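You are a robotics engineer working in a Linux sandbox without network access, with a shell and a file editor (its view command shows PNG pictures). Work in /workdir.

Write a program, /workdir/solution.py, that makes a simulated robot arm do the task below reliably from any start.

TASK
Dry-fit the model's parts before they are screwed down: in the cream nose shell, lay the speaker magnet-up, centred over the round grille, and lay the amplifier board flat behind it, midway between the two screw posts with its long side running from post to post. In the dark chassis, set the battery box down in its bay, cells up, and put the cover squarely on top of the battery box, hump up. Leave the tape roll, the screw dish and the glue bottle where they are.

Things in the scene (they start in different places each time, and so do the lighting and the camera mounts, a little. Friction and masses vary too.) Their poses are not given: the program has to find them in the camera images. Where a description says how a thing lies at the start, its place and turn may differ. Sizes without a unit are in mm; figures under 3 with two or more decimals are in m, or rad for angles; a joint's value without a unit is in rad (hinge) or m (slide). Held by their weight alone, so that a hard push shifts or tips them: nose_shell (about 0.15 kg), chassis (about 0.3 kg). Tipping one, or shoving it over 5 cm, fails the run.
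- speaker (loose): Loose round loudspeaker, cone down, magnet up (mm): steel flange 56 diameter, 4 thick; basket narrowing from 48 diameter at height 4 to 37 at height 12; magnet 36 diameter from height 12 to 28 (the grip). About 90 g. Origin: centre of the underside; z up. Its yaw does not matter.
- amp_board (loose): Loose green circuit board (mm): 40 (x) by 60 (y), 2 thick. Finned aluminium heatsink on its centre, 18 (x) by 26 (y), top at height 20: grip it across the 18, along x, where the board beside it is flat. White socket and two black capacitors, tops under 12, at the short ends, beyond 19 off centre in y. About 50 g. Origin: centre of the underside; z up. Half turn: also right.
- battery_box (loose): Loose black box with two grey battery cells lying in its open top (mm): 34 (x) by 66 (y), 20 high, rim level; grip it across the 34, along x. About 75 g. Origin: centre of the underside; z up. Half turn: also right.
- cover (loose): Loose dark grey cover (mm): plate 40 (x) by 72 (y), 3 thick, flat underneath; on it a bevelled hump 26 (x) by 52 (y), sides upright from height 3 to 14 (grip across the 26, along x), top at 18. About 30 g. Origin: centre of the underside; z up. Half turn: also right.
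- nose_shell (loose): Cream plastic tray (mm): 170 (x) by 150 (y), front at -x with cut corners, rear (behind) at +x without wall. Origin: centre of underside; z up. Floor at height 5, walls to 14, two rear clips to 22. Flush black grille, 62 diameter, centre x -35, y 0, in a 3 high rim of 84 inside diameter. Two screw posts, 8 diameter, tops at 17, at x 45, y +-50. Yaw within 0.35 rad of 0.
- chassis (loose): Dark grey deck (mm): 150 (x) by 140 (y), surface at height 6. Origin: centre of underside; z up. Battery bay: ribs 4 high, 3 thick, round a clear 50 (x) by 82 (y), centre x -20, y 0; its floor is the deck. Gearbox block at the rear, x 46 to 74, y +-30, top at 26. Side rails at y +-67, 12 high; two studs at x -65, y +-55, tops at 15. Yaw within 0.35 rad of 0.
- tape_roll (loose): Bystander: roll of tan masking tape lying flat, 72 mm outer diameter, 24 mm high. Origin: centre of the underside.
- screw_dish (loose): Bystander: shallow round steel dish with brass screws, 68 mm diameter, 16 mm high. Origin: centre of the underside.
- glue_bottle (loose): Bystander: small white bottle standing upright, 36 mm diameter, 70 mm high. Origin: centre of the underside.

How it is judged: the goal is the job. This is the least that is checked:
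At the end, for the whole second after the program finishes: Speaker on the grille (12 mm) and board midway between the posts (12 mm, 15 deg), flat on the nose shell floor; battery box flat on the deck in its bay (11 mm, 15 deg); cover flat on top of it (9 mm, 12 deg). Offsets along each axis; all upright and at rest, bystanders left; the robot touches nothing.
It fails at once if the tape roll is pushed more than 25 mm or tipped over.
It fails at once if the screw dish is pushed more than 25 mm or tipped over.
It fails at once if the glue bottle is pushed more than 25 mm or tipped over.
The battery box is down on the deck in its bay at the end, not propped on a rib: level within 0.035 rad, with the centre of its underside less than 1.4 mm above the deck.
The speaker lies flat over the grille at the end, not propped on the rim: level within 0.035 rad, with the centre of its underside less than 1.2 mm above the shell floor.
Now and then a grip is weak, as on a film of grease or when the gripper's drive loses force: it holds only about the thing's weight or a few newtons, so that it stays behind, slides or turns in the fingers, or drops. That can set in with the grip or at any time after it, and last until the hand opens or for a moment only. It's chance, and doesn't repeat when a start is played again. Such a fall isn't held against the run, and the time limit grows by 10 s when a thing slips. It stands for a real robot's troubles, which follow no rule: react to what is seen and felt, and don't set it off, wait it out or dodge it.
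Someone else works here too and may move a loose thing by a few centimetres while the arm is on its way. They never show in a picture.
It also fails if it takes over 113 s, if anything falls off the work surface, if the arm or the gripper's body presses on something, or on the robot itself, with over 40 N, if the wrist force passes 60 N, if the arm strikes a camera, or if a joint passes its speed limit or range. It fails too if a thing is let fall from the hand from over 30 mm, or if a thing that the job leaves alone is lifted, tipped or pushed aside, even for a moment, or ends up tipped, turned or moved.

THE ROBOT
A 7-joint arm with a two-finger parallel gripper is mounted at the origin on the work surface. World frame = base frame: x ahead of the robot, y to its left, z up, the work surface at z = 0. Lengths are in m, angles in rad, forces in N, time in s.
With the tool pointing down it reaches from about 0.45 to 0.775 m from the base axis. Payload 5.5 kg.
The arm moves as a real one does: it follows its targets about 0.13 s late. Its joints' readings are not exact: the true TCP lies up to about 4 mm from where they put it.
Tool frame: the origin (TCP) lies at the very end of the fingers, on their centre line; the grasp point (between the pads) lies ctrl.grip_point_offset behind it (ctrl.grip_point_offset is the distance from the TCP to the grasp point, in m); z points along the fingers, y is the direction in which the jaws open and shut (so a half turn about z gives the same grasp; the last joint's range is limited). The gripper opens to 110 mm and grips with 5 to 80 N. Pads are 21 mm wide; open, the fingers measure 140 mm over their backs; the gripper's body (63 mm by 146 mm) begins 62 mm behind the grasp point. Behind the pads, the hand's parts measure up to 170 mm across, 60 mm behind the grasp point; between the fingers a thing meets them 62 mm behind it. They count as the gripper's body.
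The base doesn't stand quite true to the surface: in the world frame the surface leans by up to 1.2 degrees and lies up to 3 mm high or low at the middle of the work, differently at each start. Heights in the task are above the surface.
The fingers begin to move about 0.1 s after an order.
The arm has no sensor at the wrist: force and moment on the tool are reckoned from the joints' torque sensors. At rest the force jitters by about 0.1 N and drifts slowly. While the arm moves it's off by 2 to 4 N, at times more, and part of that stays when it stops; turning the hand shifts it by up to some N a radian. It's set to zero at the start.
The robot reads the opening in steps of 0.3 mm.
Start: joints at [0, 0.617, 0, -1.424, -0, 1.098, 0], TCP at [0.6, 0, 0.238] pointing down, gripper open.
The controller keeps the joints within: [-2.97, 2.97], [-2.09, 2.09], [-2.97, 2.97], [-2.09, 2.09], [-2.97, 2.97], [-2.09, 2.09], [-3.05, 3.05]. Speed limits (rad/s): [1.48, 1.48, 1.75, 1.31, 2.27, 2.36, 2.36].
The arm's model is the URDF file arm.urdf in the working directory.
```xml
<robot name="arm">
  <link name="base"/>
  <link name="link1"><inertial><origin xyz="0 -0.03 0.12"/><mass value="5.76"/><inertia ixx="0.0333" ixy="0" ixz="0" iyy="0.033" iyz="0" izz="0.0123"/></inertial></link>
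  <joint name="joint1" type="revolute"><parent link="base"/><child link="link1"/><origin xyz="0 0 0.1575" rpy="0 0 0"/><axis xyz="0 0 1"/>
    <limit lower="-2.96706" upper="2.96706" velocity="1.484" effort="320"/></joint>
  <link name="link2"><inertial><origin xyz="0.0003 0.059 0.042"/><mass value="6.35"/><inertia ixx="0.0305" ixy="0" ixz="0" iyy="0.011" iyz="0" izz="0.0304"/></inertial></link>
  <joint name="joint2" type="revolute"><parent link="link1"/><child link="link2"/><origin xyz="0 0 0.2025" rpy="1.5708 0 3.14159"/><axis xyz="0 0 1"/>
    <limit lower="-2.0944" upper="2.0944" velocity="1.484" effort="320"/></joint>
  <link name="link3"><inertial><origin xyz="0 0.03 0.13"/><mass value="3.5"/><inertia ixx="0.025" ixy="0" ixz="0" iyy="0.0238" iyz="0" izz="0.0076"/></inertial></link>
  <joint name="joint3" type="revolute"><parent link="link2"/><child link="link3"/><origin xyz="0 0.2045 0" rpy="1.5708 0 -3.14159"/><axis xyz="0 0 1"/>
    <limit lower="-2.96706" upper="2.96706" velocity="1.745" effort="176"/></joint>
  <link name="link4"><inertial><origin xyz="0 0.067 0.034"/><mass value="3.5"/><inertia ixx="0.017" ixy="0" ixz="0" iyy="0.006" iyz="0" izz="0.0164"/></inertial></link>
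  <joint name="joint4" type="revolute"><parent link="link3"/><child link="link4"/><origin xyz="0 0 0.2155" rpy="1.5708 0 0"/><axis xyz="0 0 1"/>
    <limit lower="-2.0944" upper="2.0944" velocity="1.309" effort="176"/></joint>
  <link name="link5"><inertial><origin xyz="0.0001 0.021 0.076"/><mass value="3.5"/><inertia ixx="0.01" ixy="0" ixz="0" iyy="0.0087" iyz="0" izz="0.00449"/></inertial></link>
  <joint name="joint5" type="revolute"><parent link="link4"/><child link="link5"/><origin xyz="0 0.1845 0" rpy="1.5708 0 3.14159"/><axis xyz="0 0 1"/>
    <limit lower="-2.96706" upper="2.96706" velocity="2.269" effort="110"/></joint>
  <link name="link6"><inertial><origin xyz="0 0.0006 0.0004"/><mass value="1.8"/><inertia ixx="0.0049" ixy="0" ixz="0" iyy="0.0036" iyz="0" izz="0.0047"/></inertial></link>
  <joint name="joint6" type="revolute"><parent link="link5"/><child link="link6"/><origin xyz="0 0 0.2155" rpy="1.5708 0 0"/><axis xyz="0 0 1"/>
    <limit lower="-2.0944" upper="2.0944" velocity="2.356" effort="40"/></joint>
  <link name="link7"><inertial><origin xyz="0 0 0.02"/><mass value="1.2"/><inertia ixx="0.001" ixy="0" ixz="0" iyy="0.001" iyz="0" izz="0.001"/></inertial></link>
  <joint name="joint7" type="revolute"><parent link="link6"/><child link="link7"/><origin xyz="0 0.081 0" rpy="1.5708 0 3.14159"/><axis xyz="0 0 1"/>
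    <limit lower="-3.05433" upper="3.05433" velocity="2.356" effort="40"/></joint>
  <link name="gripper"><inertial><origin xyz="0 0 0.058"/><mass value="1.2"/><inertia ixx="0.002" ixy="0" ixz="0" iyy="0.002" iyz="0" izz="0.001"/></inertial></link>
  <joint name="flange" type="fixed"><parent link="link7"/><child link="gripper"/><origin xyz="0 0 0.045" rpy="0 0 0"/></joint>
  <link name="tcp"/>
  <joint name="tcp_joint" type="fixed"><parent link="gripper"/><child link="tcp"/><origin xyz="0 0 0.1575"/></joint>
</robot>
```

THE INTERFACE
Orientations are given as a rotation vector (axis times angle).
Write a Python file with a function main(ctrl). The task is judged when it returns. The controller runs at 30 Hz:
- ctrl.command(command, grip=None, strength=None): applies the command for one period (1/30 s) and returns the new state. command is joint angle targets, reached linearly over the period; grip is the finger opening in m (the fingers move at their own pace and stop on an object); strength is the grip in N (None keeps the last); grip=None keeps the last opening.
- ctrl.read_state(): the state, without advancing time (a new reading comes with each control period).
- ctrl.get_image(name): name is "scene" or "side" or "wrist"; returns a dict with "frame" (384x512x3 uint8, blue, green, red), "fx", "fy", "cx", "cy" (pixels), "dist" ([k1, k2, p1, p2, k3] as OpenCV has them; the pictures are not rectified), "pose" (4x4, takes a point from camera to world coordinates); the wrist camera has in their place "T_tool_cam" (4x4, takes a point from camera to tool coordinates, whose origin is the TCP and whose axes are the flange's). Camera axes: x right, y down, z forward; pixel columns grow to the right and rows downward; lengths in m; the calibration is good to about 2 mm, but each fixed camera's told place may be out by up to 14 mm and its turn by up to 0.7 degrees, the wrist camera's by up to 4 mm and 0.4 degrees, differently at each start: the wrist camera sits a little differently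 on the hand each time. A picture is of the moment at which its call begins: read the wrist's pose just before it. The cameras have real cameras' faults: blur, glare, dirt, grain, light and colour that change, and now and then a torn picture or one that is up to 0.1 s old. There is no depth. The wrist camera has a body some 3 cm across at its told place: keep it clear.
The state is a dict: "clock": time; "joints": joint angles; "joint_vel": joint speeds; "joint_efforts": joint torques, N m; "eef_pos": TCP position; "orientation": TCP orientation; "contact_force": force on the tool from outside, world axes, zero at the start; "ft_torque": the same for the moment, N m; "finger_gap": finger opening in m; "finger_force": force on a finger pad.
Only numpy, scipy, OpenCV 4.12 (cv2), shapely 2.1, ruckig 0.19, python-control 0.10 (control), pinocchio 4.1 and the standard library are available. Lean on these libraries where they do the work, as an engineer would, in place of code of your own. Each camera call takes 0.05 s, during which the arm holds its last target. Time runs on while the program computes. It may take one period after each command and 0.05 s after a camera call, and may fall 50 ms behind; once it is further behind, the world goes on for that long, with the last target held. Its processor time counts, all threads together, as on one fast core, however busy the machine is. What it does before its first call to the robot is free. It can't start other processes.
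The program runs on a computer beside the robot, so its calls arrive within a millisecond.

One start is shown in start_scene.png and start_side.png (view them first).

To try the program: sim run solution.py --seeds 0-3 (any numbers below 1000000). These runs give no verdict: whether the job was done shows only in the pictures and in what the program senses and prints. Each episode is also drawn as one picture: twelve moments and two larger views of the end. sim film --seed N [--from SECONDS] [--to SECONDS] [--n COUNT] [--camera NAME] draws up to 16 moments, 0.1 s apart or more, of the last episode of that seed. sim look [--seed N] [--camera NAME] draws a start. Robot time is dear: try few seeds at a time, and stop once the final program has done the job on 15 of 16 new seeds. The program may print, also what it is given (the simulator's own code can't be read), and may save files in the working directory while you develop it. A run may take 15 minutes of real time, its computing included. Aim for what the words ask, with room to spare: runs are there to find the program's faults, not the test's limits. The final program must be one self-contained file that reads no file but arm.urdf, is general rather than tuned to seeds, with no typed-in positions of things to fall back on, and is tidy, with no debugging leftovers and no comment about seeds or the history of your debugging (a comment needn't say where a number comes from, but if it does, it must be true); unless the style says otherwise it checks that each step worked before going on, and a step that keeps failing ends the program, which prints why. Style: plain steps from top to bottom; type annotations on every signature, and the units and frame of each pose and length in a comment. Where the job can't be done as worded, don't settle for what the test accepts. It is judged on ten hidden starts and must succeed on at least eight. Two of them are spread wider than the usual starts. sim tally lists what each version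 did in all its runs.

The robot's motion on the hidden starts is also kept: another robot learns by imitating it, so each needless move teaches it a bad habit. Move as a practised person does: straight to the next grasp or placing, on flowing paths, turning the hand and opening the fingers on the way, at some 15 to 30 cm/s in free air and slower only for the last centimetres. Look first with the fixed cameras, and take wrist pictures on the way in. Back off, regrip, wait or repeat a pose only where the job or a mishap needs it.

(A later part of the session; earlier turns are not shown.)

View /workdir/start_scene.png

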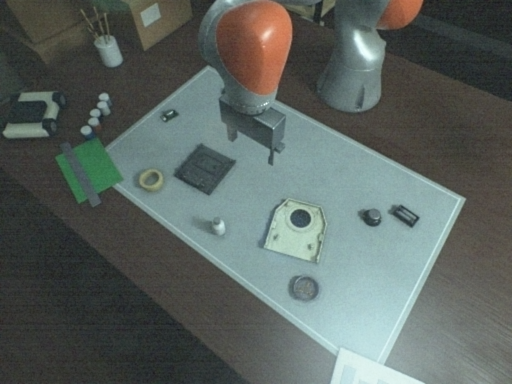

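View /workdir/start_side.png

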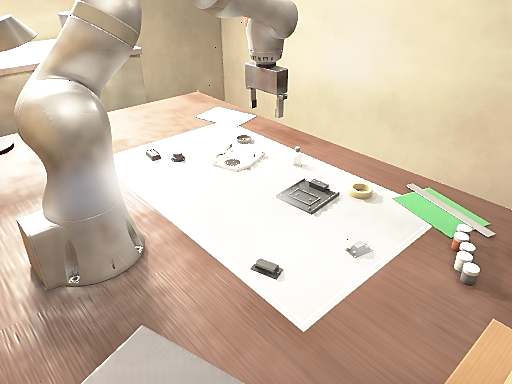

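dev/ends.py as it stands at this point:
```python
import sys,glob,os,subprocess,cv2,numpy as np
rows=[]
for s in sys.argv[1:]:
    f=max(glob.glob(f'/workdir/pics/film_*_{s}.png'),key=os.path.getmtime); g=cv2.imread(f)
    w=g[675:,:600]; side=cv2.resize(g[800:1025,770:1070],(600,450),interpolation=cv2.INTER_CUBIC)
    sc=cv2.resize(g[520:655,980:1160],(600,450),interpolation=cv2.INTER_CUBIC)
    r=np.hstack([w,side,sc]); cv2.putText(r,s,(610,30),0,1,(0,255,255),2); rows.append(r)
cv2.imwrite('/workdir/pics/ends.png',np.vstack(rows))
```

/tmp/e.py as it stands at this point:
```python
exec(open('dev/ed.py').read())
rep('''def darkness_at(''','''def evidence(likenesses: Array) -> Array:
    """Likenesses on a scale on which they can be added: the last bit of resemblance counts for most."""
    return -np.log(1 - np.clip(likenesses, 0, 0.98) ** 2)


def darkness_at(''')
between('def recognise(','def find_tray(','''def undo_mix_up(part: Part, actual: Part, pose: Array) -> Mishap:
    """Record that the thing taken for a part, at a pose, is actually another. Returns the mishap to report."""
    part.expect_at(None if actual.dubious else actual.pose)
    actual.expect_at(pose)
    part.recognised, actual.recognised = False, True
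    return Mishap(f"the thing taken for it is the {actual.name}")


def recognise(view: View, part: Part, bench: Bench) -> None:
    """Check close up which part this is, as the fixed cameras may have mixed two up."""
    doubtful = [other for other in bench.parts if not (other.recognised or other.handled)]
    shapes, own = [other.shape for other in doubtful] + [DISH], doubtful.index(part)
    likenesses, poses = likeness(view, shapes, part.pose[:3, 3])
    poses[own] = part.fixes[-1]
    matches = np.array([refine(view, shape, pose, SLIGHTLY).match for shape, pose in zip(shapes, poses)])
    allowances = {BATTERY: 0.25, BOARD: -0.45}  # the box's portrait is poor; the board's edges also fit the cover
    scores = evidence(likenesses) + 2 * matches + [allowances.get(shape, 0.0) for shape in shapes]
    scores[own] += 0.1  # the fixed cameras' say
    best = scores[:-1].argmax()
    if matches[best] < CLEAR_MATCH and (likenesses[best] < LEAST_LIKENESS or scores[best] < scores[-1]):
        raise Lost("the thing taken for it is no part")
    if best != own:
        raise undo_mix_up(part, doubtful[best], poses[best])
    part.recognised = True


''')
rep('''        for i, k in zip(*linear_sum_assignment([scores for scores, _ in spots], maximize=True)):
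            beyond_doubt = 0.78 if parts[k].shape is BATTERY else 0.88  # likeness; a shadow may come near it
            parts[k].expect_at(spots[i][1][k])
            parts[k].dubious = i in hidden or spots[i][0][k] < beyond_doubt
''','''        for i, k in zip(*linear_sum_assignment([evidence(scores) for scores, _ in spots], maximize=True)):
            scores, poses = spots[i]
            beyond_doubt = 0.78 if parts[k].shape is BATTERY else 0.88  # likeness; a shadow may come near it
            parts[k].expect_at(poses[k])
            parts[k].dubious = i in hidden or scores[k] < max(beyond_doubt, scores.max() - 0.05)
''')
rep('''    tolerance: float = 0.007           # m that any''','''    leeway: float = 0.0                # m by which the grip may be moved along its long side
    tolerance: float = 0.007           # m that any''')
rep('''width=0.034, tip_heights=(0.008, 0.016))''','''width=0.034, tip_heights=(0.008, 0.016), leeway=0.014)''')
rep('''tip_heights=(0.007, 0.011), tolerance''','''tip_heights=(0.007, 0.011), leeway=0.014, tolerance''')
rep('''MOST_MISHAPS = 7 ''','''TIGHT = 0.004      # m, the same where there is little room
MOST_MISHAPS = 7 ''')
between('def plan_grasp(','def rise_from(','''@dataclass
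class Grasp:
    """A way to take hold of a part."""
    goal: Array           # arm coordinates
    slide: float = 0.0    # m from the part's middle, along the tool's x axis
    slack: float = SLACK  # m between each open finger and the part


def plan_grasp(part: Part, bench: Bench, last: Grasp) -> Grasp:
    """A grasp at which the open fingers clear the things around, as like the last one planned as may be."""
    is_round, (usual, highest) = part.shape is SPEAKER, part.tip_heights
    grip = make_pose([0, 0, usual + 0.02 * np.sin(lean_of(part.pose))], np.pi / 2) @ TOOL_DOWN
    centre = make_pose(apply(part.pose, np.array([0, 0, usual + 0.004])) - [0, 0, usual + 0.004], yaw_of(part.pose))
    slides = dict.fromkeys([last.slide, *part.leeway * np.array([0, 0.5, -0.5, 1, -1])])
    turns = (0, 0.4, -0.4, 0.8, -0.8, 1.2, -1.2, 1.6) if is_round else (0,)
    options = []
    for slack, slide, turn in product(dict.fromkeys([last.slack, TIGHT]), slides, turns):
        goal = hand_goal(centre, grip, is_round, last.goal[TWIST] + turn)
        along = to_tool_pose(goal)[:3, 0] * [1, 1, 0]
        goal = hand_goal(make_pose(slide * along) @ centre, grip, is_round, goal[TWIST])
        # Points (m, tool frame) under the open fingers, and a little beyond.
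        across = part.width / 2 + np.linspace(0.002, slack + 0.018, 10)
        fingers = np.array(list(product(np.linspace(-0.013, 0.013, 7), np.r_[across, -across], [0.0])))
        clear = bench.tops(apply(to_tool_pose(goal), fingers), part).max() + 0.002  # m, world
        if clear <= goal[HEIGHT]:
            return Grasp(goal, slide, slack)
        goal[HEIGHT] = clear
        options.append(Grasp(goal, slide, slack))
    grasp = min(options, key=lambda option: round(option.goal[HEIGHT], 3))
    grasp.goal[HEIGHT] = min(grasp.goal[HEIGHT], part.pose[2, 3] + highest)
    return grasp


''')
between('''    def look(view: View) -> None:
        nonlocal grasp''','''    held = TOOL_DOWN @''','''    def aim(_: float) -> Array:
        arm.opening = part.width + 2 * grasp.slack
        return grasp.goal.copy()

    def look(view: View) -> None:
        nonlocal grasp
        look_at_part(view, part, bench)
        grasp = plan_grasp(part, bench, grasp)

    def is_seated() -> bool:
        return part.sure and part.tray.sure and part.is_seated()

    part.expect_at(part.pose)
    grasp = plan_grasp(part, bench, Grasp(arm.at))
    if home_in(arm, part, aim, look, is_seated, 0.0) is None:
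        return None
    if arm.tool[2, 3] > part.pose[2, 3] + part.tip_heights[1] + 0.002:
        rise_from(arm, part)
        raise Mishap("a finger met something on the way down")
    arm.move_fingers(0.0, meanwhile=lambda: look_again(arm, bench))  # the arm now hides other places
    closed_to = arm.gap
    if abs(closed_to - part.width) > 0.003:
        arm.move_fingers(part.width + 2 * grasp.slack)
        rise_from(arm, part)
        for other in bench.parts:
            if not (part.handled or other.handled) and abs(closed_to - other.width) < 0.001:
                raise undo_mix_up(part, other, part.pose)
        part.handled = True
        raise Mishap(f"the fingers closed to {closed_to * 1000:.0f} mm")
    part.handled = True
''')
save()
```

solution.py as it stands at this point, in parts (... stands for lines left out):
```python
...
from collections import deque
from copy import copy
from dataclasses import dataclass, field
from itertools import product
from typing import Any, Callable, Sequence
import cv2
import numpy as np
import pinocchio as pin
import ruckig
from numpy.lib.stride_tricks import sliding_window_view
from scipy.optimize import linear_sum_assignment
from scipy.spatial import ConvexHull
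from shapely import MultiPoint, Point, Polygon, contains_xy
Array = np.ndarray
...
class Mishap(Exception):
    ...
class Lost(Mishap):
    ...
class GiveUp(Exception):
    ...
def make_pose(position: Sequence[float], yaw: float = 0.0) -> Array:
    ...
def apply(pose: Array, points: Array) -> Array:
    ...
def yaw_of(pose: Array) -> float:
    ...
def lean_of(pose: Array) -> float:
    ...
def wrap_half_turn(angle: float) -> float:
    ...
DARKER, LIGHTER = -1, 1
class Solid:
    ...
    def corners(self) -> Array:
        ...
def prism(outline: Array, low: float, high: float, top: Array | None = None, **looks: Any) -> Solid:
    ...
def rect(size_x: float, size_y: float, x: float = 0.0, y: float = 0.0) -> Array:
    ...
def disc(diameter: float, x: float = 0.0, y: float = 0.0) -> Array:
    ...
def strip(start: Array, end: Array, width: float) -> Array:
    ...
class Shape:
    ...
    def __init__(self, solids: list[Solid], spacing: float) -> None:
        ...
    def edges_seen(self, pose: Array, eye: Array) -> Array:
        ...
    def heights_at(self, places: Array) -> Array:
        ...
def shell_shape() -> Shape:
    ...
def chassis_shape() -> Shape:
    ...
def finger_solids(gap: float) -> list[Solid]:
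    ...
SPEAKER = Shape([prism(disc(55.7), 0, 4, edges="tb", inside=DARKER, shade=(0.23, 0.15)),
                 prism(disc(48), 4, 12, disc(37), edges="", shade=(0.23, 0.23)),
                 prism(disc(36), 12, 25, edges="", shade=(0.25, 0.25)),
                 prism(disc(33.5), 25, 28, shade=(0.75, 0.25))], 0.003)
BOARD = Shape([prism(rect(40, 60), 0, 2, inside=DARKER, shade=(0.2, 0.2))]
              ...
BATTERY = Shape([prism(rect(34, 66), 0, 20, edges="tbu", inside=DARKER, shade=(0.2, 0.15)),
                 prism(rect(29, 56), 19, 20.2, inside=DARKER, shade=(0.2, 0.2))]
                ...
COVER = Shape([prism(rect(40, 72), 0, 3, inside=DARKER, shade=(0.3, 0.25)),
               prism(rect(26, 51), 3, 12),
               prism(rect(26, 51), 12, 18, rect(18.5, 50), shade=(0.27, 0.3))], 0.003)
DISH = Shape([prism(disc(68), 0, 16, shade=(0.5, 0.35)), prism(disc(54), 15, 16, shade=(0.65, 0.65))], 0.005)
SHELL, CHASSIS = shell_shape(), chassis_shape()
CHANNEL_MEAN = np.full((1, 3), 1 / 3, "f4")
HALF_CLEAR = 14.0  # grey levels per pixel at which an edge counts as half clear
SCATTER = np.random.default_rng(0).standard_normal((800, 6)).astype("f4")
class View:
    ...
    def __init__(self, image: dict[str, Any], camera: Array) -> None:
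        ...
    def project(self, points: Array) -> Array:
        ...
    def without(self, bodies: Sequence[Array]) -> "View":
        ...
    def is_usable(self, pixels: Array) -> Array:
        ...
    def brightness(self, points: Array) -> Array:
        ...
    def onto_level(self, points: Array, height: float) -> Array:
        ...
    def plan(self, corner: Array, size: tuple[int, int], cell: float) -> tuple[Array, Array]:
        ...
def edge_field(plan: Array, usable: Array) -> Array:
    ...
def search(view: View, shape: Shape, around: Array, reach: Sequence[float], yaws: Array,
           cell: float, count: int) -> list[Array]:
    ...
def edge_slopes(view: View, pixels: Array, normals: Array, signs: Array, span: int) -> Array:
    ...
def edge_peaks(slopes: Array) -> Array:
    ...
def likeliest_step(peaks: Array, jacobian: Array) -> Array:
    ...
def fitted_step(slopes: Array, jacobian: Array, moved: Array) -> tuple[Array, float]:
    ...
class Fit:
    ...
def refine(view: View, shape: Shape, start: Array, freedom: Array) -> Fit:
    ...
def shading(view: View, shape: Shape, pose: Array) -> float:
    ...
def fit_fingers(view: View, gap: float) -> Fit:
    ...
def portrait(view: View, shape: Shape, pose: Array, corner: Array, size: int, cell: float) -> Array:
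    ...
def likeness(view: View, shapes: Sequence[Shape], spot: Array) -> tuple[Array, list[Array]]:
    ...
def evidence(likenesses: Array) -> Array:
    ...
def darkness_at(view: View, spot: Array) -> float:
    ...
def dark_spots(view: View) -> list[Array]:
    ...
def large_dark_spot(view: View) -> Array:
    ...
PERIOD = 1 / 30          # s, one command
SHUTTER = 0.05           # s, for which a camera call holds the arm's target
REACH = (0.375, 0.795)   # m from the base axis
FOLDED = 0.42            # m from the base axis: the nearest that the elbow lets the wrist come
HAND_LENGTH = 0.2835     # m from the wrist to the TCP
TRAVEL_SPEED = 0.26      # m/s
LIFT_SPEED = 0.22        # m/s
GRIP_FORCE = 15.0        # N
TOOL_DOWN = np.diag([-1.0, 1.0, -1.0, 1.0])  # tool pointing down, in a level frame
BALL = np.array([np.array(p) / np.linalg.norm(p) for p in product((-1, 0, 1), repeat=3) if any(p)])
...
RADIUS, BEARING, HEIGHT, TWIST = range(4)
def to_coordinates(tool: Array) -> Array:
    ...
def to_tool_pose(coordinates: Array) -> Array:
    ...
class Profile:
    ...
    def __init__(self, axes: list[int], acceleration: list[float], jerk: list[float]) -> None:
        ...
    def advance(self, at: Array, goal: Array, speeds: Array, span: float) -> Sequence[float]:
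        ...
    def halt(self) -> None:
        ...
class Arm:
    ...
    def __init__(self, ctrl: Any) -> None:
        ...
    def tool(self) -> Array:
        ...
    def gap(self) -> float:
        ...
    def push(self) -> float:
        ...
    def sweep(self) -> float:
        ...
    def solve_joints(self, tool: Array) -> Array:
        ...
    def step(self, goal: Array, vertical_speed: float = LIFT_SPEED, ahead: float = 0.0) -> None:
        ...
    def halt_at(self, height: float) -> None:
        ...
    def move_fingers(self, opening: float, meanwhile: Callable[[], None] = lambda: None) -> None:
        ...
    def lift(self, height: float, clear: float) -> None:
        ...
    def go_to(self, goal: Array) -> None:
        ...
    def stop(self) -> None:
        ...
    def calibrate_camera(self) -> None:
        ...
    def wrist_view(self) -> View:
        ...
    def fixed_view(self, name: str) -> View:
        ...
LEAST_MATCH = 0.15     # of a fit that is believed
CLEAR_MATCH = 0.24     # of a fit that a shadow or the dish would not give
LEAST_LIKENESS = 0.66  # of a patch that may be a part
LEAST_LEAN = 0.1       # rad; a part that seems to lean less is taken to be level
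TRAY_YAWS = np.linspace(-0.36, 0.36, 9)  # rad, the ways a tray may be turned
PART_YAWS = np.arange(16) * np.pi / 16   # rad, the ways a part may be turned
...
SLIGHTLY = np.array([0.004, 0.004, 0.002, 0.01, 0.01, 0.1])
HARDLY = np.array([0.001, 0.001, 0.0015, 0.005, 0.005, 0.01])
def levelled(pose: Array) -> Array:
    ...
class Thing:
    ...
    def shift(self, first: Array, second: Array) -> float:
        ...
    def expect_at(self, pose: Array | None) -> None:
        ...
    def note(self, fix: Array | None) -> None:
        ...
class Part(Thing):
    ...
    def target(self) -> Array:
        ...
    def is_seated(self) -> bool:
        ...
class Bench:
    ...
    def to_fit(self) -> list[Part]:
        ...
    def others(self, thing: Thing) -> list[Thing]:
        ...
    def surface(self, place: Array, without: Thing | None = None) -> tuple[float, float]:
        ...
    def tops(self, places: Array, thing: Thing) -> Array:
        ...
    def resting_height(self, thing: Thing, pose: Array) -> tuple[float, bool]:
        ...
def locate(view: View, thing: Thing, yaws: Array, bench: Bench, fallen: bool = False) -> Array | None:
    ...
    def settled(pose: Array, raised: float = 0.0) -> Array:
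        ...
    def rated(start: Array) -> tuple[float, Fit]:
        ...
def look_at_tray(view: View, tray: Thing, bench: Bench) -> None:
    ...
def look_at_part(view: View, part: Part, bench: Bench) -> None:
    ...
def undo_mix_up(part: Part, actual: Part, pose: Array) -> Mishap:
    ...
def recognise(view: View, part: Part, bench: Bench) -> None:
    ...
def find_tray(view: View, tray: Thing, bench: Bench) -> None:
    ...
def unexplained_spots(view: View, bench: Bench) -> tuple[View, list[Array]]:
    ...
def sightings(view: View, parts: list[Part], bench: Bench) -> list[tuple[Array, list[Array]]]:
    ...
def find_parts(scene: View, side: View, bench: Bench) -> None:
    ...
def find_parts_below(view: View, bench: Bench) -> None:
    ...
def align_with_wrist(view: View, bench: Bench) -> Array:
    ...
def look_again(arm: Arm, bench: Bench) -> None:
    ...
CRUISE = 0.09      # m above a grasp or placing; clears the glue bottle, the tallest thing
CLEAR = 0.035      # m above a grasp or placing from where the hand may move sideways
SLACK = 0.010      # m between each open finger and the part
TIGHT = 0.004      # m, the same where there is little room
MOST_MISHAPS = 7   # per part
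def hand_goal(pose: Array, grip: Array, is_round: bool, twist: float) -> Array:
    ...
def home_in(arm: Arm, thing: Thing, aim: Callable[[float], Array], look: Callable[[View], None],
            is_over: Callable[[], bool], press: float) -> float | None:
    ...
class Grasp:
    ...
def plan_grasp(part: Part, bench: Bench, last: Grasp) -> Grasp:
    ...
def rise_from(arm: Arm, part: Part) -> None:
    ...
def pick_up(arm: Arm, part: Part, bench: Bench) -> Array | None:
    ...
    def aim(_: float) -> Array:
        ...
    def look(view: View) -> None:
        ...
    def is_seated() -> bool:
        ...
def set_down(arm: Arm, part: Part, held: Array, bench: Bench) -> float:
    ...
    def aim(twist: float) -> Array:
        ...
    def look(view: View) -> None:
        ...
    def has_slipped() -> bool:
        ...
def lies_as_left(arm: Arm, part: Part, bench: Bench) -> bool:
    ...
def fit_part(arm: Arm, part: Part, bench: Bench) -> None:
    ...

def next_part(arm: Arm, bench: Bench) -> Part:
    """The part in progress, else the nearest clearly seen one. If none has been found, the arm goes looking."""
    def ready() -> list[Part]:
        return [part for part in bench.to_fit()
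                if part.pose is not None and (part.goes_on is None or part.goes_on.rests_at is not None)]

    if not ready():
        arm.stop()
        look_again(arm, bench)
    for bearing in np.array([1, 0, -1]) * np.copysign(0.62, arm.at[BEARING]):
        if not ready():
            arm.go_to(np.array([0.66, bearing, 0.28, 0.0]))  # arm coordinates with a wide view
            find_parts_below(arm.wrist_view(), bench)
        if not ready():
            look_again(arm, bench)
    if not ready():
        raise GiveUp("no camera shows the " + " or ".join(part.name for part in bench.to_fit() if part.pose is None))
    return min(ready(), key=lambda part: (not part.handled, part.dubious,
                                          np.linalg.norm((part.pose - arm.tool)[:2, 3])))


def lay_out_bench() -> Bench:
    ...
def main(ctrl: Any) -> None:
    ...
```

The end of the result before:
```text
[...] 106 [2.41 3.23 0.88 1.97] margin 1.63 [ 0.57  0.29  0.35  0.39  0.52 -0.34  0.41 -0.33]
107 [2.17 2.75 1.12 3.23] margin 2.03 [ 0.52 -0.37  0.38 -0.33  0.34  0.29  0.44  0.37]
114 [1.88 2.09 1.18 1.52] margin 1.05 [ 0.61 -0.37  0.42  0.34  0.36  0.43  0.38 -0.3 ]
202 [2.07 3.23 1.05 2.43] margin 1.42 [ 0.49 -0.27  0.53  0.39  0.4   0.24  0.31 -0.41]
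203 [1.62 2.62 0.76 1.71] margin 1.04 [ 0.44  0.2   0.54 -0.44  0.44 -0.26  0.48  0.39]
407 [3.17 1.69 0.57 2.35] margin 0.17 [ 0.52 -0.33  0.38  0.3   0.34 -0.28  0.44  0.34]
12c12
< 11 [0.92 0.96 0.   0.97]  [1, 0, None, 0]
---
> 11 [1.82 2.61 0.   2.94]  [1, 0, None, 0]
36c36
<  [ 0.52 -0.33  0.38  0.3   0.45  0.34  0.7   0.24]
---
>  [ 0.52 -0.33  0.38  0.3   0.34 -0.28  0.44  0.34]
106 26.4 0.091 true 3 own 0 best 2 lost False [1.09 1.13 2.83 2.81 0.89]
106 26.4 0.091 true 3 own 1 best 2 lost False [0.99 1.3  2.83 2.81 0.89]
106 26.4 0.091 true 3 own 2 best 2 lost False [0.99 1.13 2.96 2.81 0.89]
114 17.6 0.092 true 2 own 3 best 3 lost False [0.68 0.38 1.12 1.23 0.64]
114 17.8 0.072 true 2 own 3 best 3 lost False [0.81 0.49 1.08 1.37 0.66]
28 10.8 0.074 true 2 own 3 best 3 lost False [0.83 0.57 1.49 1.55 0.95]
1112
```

```bash
cd /workdir; export OMP_NUM_THREADS=1 OPENBLAS_NUM_THREADS=1; cat > dev/f2.py <<'E'
import sys,types,numpy as np
S=types.ModuleType('solution'); sys.modules['solution']=S; exec(compile(open('/workdir/solution.py').read(),'solution.py','exec'),S.__dict__)
def main(ctrl):
    S.print=lambda *a: print('%.1f'%ctrl.read_state()['clock'],*a)
    oa=S.align_with_wrist
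    def al(v,b):
        r=oa(v,b); x,y=b.parts[2:]; x.pose,y.pose=y.pose,x.pose; x.dubious=y.dubious=False; return r
    S.align_with_wrist=al
    def rec(v,p,b): p.recognised=True
    S.recognise=rec
    op=S.plan_grasp
    S.plan_grasp=lambda p,b,l: op(p,b,S.Grasp(l.goal,p.leeway*(1 if p.shape is S.COVER else -1),S.TIGHT))
    S.main(ctrl)
E
sim run dev/f2.py --seeds 21-22 | grep -v drawn; sim run solution.py --seeds 407| grep -v drawn; python3 dev/ends.py 21 22 407; sim tally | tail -2
```

View /workdir/pics/ends.png

```text
seed 21: ran (40.64 s, 1.34 s of it while the program computed)
  peaks (forces smoothed over 0.04 s; joint_speed as a share of its limit): {'wrist_N': 9.25, 'joint_speed': 0.67}
  printed:
    6.4 battery box: the thing taken for it is the amplifier board
    8.8 amplifier board: the thing taken for it is the cover
    13.2 battery box: the fingers closed to 2 mm
    18.0 battery box: the fingers closed to 2 mm
    21.8 battery box: the fingers closed to 2 mm
    26.9 battery box: the fingers closed to 17 mm
    30.7 battery box: the fingers closed to 2 mm
    34.6 battery box: the fingers closed to 2 mm
    38.8 battery box: the fingers closed to 2 mm
    38.8 Stopped: the battery box keeps going wrong.
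seed 22: ran (40.03 s, 0.19 s of it while the program computed)
  peaks (forces smoothed over 0.04 s; joint_speed as a share of its limit): {'wrist_N': 21.25, 'joint_speed': 0.49}
  printed:
    7.6 amplifier board: seated
    14.4 speaker: seated
    19.8 battery box: the thing taken for it is the cover
    28.3 battery box: seated
    31.9 cover: it slipped from the fingers
    37.9 cover: seated
    38.2 All four parts are fitted.
2 run
seed 407: ran (32.89 s, 0.11 s of it while the program computed)
  peaks (forces smoothed over 0.04 s; joint_speed as a share of its limit): {'wrist_N': 17.15, 'joint_speed': 0.66}
  printed:
    speaker: seated
    amplifier board: seated
    battery box: seated
    cover: seated
    All four parts are fitted.
1 run
version 15, dev/f2.py: 2 runs, on seeds 21-22; peak wrist force 21 N, highest fall 22 mm, largest shift of a thing to be left alone 0 mm
version 16, solution.py as it stands: 1 runs, on seeds 407; peak wrist force 17 N, highest fall 0 mm, largest shift of a thing to be left alone 0 mm
```

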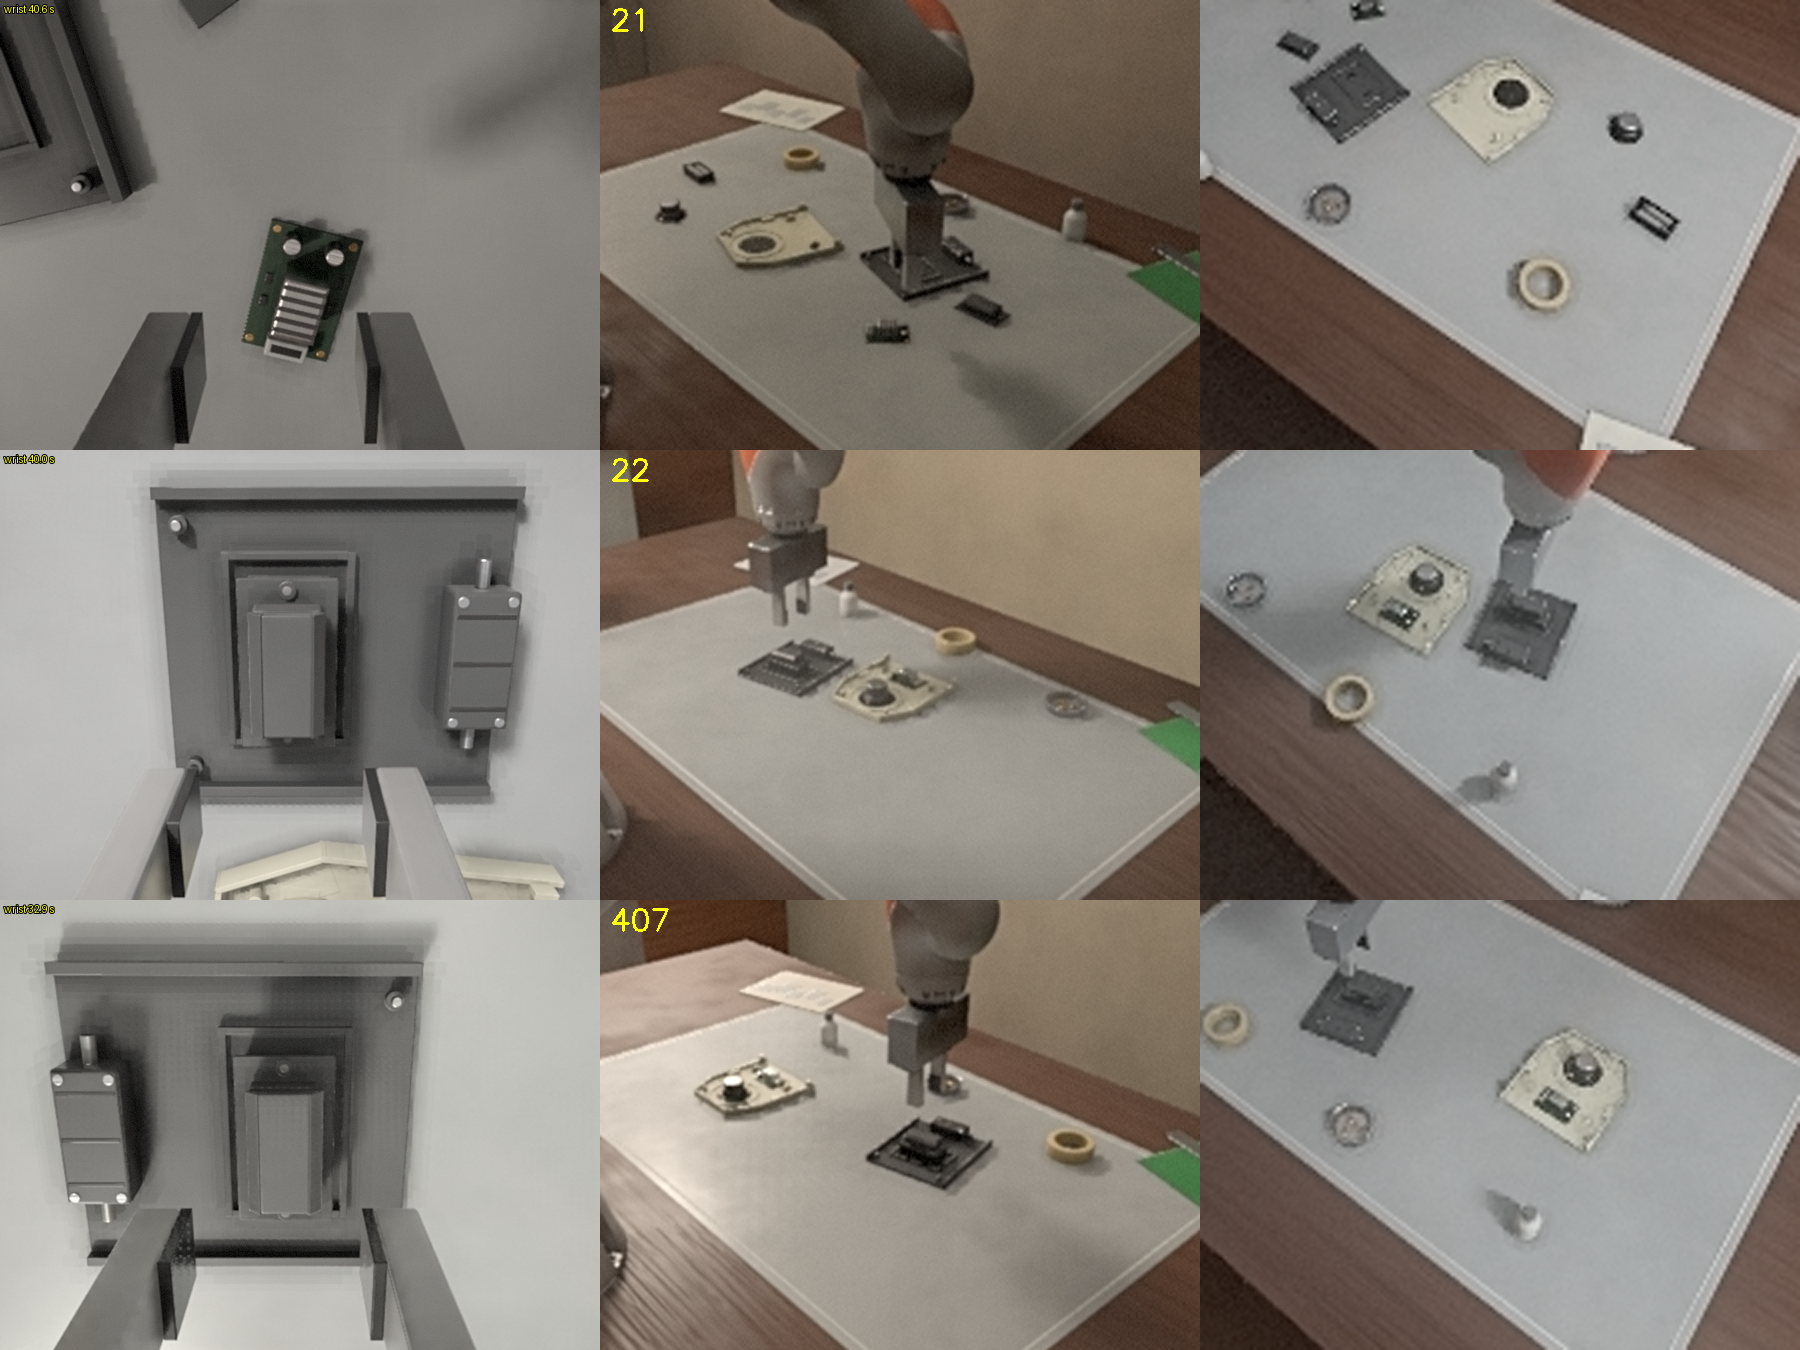

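```bash
cd /workdir; sim film --seed 21 --from 1 --to 13 --n 16 --camera wrist; sim film --seed 22 --from 29.8 --to 32.8 --n 16 --camera wrist; python3 - <<'E'
import cv2,glob,os,numpy as np
f=sorted(glob.glob('pics/part_*'),key=os.path.getmtime)[-2:]
cv2.imwrite('pics/r.png',np.vstack([cv2.imread(x) for x in f]))
E
sim tally | head -40
```

View /workdir/pics/r.png

```text
picture: /workdir/pics/part_12_21.png
picture: /workdir/pics/part_13_22.png
versions 1-4: 33 runs
version 5, dev/run.py: 2 runs, on seeds 1-2; peak wrist force 27 N, highest fall 2 mm, largest shift of a thing to be left alone 0 mm
version 6, dev/run.py: 4 runs, on seeds 20-23; peak wrist force 24 N, highest fall 0 mm, largest shift of a thing to be left alone 0 mm
version 7, dev/fault.py: 2 runs, on seeds 21-22; peak wrist force 63 N, highest fall 71 mm, largest shift of a thing to be left alone 0 mm
version 8, dev/fault.py: 3 runs, on seeds 22,24-25; peak wrist force 24 N, highest fall 66 mm, largest shift of a thing to be left alone 0 mm
version 9, dev/fault.py: 4 runs, on seeds 20,22,25-26; peak wrist force 27 N, highest fall 0 mm, largest shift of a thing to be left alone 0 mm
version 10, dev/run.py: 11 runs, on seeds 11,27-29,106-107,114,202-203,302,407; peak wrist force 25 N, highest fall 0 mm, largest shift of a thing to be left alone 0 mm
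version 11, solution.py: 16 runs, on seeds 100-115; peak wrist force 26 N, highest fall 30 mm, largest shift of a thing to be left alone 0 mm
version 12, solution.py: 4 runs, on seeds 200-203; peak wrist force 24 N, highest fall 0 mm, largest shift of a thing to be left alone 0 mm
version 13, solution.py: 4 runs, on seeds 300-303; peak wrist force 27 N, highest fall 0 mm, largest shift of a thing to be left alone 0 mm
version 14, solution.py: 8 runs, on seeds 400-407; peak wrist force 25 N, highest fall 0 mm, largest shift of a thing to be left alone 0 mm
version 15, dev/f2.py: 2 runs, on seeds 21-22; peak wrist force 21 N, highest fall 22 mm, largest shift of a thing to be left alone 0 mm
version 16, solution.py as it stands: 1 runs, on seeds 407; peak wrist force 17 N, highest fall 0 mm, largest shift of a thing to be left alone 0 mm
```

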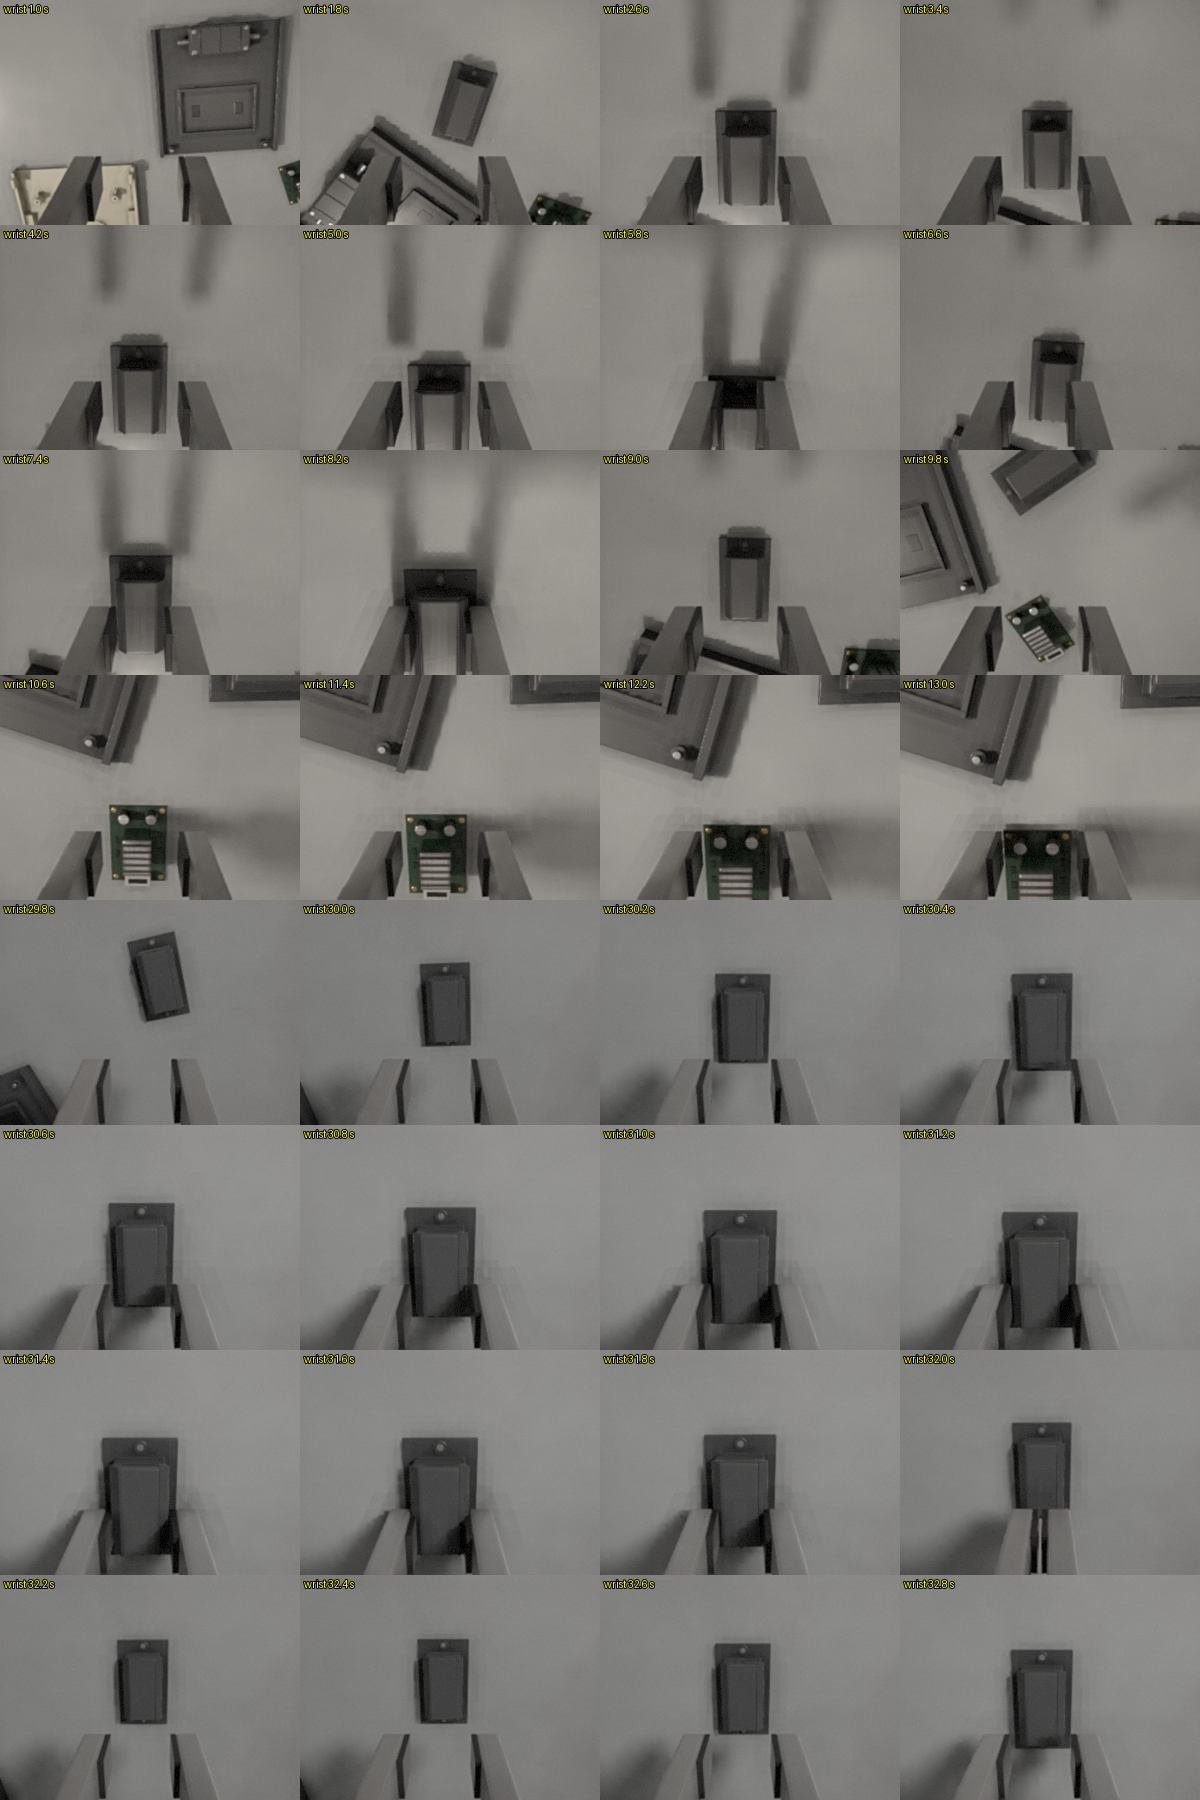

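```bash
cd /workdir; grep -h -B8 "slipped" /tmp/bash_jobs.*/*/stdout 2>/dev/null | grep -E "^seed|upsets|slipped from the fingers$" | tail -60; grep -ho "upsets.*" /tmp/bash_jobs.*/*/stdout | sed 's/[0-9.]\+/N/g' | sort | uniq -c
```

```bash
cd /workdir; export OMP_NUM_THREADS=1 OPENBLAS_NUM_THREADS=1; cat > /tmp/e.py <<'E'
exec(open('dev/ed.py').read())
rep('def undo_mix_up(part: Part, actual: Part, pose: Array) -> Mishap:','def undo_mix_up(part: Part, actual: Part, pose: Array, bench: Bench) -> Mishap:')
rep('''    part.recognised, actual.recognised = False, True
''','''    part.recognised, actual.recognised = False, True
    bench.soundings.pop(part, None)
''')
rep('doubtful[best], poses[best])','doubtful[best], poses[best], bench)')
rep('undo_mix_up(part, other, part.pose)','undo_mix_up(part, other, part.pose, bench)')
# the feel of the fingers only raises a doubt; the wrist camera then has no label to lean on
save()
E
python3 /tmp/e.py
python3 - <<'E'
s=open('dev/f2.py').read()
s=s.replace("    def rec(v,p,b): p.recognised=True\n","    orr=S.recognise; n=[0]\n    def rec(v,p,b):\n        if p.shape is S.BATTERY and n[0]==0: n[0]=1; p.recognised=True\n        else: orr(v,p,b)\n    om=S.Arm.move_fingers\n    def mf(a,o,**k):\n        om(a,o,**k)\n        if o==0: S.print('grip',np.round(a.tool[:3,3]*1000,1),round(a.gap*1000,1))\n    S.Arm.move_fingers=mf\n")
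open('dev/f2.py','w').write(s)
E
sim run dev/f2.py --seeds 21-22 | grep -v drawn; sim tally | tail -2
```

```text
seed 21: ran (46.95 s, 5.15 s of it while the program computed)
  peaks (forces smoothed over 0.04 s; joint_speed as a share of its limit): {'wrist_N': 13.87, 'joint_speed': 0.28}
  printed:
    8.6 grip [ 571.2 -316.8   21.5] 19.3
    9.2 battery box: the fingers closed to 19 mm
    13.4 grip [ 559.1 -319.    21.3] 19.0
    13.9 battery box: the fingers closed to 19 mm
    18.8 grip [ 546.7 -319.7   21.4] 19.0
    19.3 battery box: the fingers closed to 19 mm
    25.2 grip [ 534.7 -320.5   21.7] 19.0
    25.7 battery box: the fingers closed to 19 mm
    29.2 grip [ 522.6 -319.1   21.7] 19.0
    29.8 battery box: the fingers closed to 19 mm
    34.6 grip [ 510.5 -316.2   21.9] 19.0
    35.1 battery box: the fingers closed to 19 mm
    39.7 grip [ 496.7 -317.5   20.7] 23.4
    40.2 battery box: the fingers closed to 23 mm
    44.5 grip [ 495.7 -317.1   21.8] 2.4
    45.1 battery box: the fingers closed to 2 mm
    45.1 Stopped: the battery box keeps going wrong.
seed 22: ran (48.85 s, 1.77 s of it while the program computed)
  peaks (forces smoothed over 0.04 s; joint_speed as a share of its limit): {'wrist_N': 22.53, 'joint_speed': 0.59}
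  printed:
    3.6 grip [470.8 302.8   7. ] 18.0
    7.4 amplifier board: seated
    10.6 grip [ 417.4 -226.1   17.6] 35.6
    11.0 speaker: it slipped from the fingers
    13.6 grip [ 417.1 -225.9   17.8] 35.6
    16.9 speaker: seated
    21.2 grip [363.7 323.4  14.2] 19.7
    21.8 battery box: the fingers closed to 20 mm
    33.8 battery box: the wrist camera cannot make out the battery box
    39.0 battery box: the wrist camera cannot make out the battery box
    46.9 Stopped: no camera shows the battery box.
2 run
version 17, dev/f2.py: 2 runs, on seeds 21-22; peak wrist force 22 N, highest fall 0 mm, largest shift of a thing to be left alone 0 mm
The program as it stands hasn't run.
```

```bash
cd /workdir; export OMP_NUM_THREADS=1 OPENBLAS_NUM_THREADS=1; cat > /tmp/e.py <<'E'
exec(open('dev/ed.py').read())
between('def undo_mix_up(','def recognise(','')
rep('''"""Check close up which part this is, as the fixed cameras may have mixed two up."""''','''"""Check close up which part this is; if the fixed cameras mixed two up, exchange them."""''')
rep('''    if best != own:
        raise undo_mix_up(part, doubtful[best], poses[best], bench)
    part.recognised = True
''','''    actual = doubtful[best]
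    actual.recognised = True
    if actual is not part:
        part.expect_at(None if actual.dubious else actual.pose)
        actual.expect_at(poses[best])
        raise Mishap(f"the thing taken for it is the {actual.name}")
''')
between('''        for other in bench.parts:
            if not (part.handled or other''','''        raise Mishap(f"the fingers closed''','''        if not part.handled:  # it may be another part after all
            part.recognised = False
            del bench.soundings[part]
''')
rep("del bench.soundings[part]","bench.soundings.pop(part, None)")
rep('''    if not ready():
        arm.stop()
''','''    if not ready():
        for part in bench.to_fit():
            if not part.recognised:  # what was taken for it may be the missing part
                part.pose = None
        arm.stop()
''')
save()
E
python3 /tmp/e.py; sim run dev/f2.py --seeds 21-22 | grep -v drawn; python3 dev/ends.py 21 22; sim tally | tail -2
```

View /workdir/pics/ends.png

```text
seed 21: ran (36.97 s, 0.13 s of it while the program computed)
  peaks (forces smoothed over 0.04 s; joint_speed as a share of its limit): {'wrist_N': 23.84, 'joint_speed': 0.59}
  printed:
    7.0 grip [ 571.1 -315.7   21.3] 19.3
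    7.5 battery box: the fingers closed to 19 mm
    8.5 battery box: the thing taken for it is the cover
    11.4 grip [ 432.8 -217.4   16.1] 18.0
    14.8 amplifier board: seated
    18.0 grip [391.8 273.9  19.5] 35.6
    21.2 speaker: seated
    24.6 grip [518.3 392.8  11.6] 33.9
    28.9 battery box: seated
    31.8 grip [ 558.5 -303.2   14.5] 25.8
    34.8 cover: seated
    35.1 All four parts are fitted.
seed 22: ran (36.88 s, 0.21 s of it while the program computed)
  peaks (forces smoothed over 0.04 s; joint_speed as a share of its limit): {'wrist_N': 21.24, 'joint_speed': 0.49}
  printed:
    3.6 grip [471.  302.5   6.9] 18.0
    7.3 amplifier board: seated
    10.6 grip [ 417.4 -226.1   17.4] 35.6
    14.1 speaker: seated
    18.4 grip [363.6 323.1  13.3] 25.1
    19.0 battery box: the fingers closed to 25 mm
    19.5 battery box: the thing taken for it is the cover
    24.0 grip [ 538.7 -282.    10.5] 33.9
    28.1 battery box: seated
    31.3 grip [396.1 325.4   6.8] 25.8
    34.7 cover: seated
    35.0 All four parts are fitted.
2 run
version 17, dev/f2.py: 4 runs, on seeds 21-22; peak wrist force 24 N, highest fall 0 mm, largest shift of a thing to be left alone 0 mm
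The program as it stands hasn't run.
```

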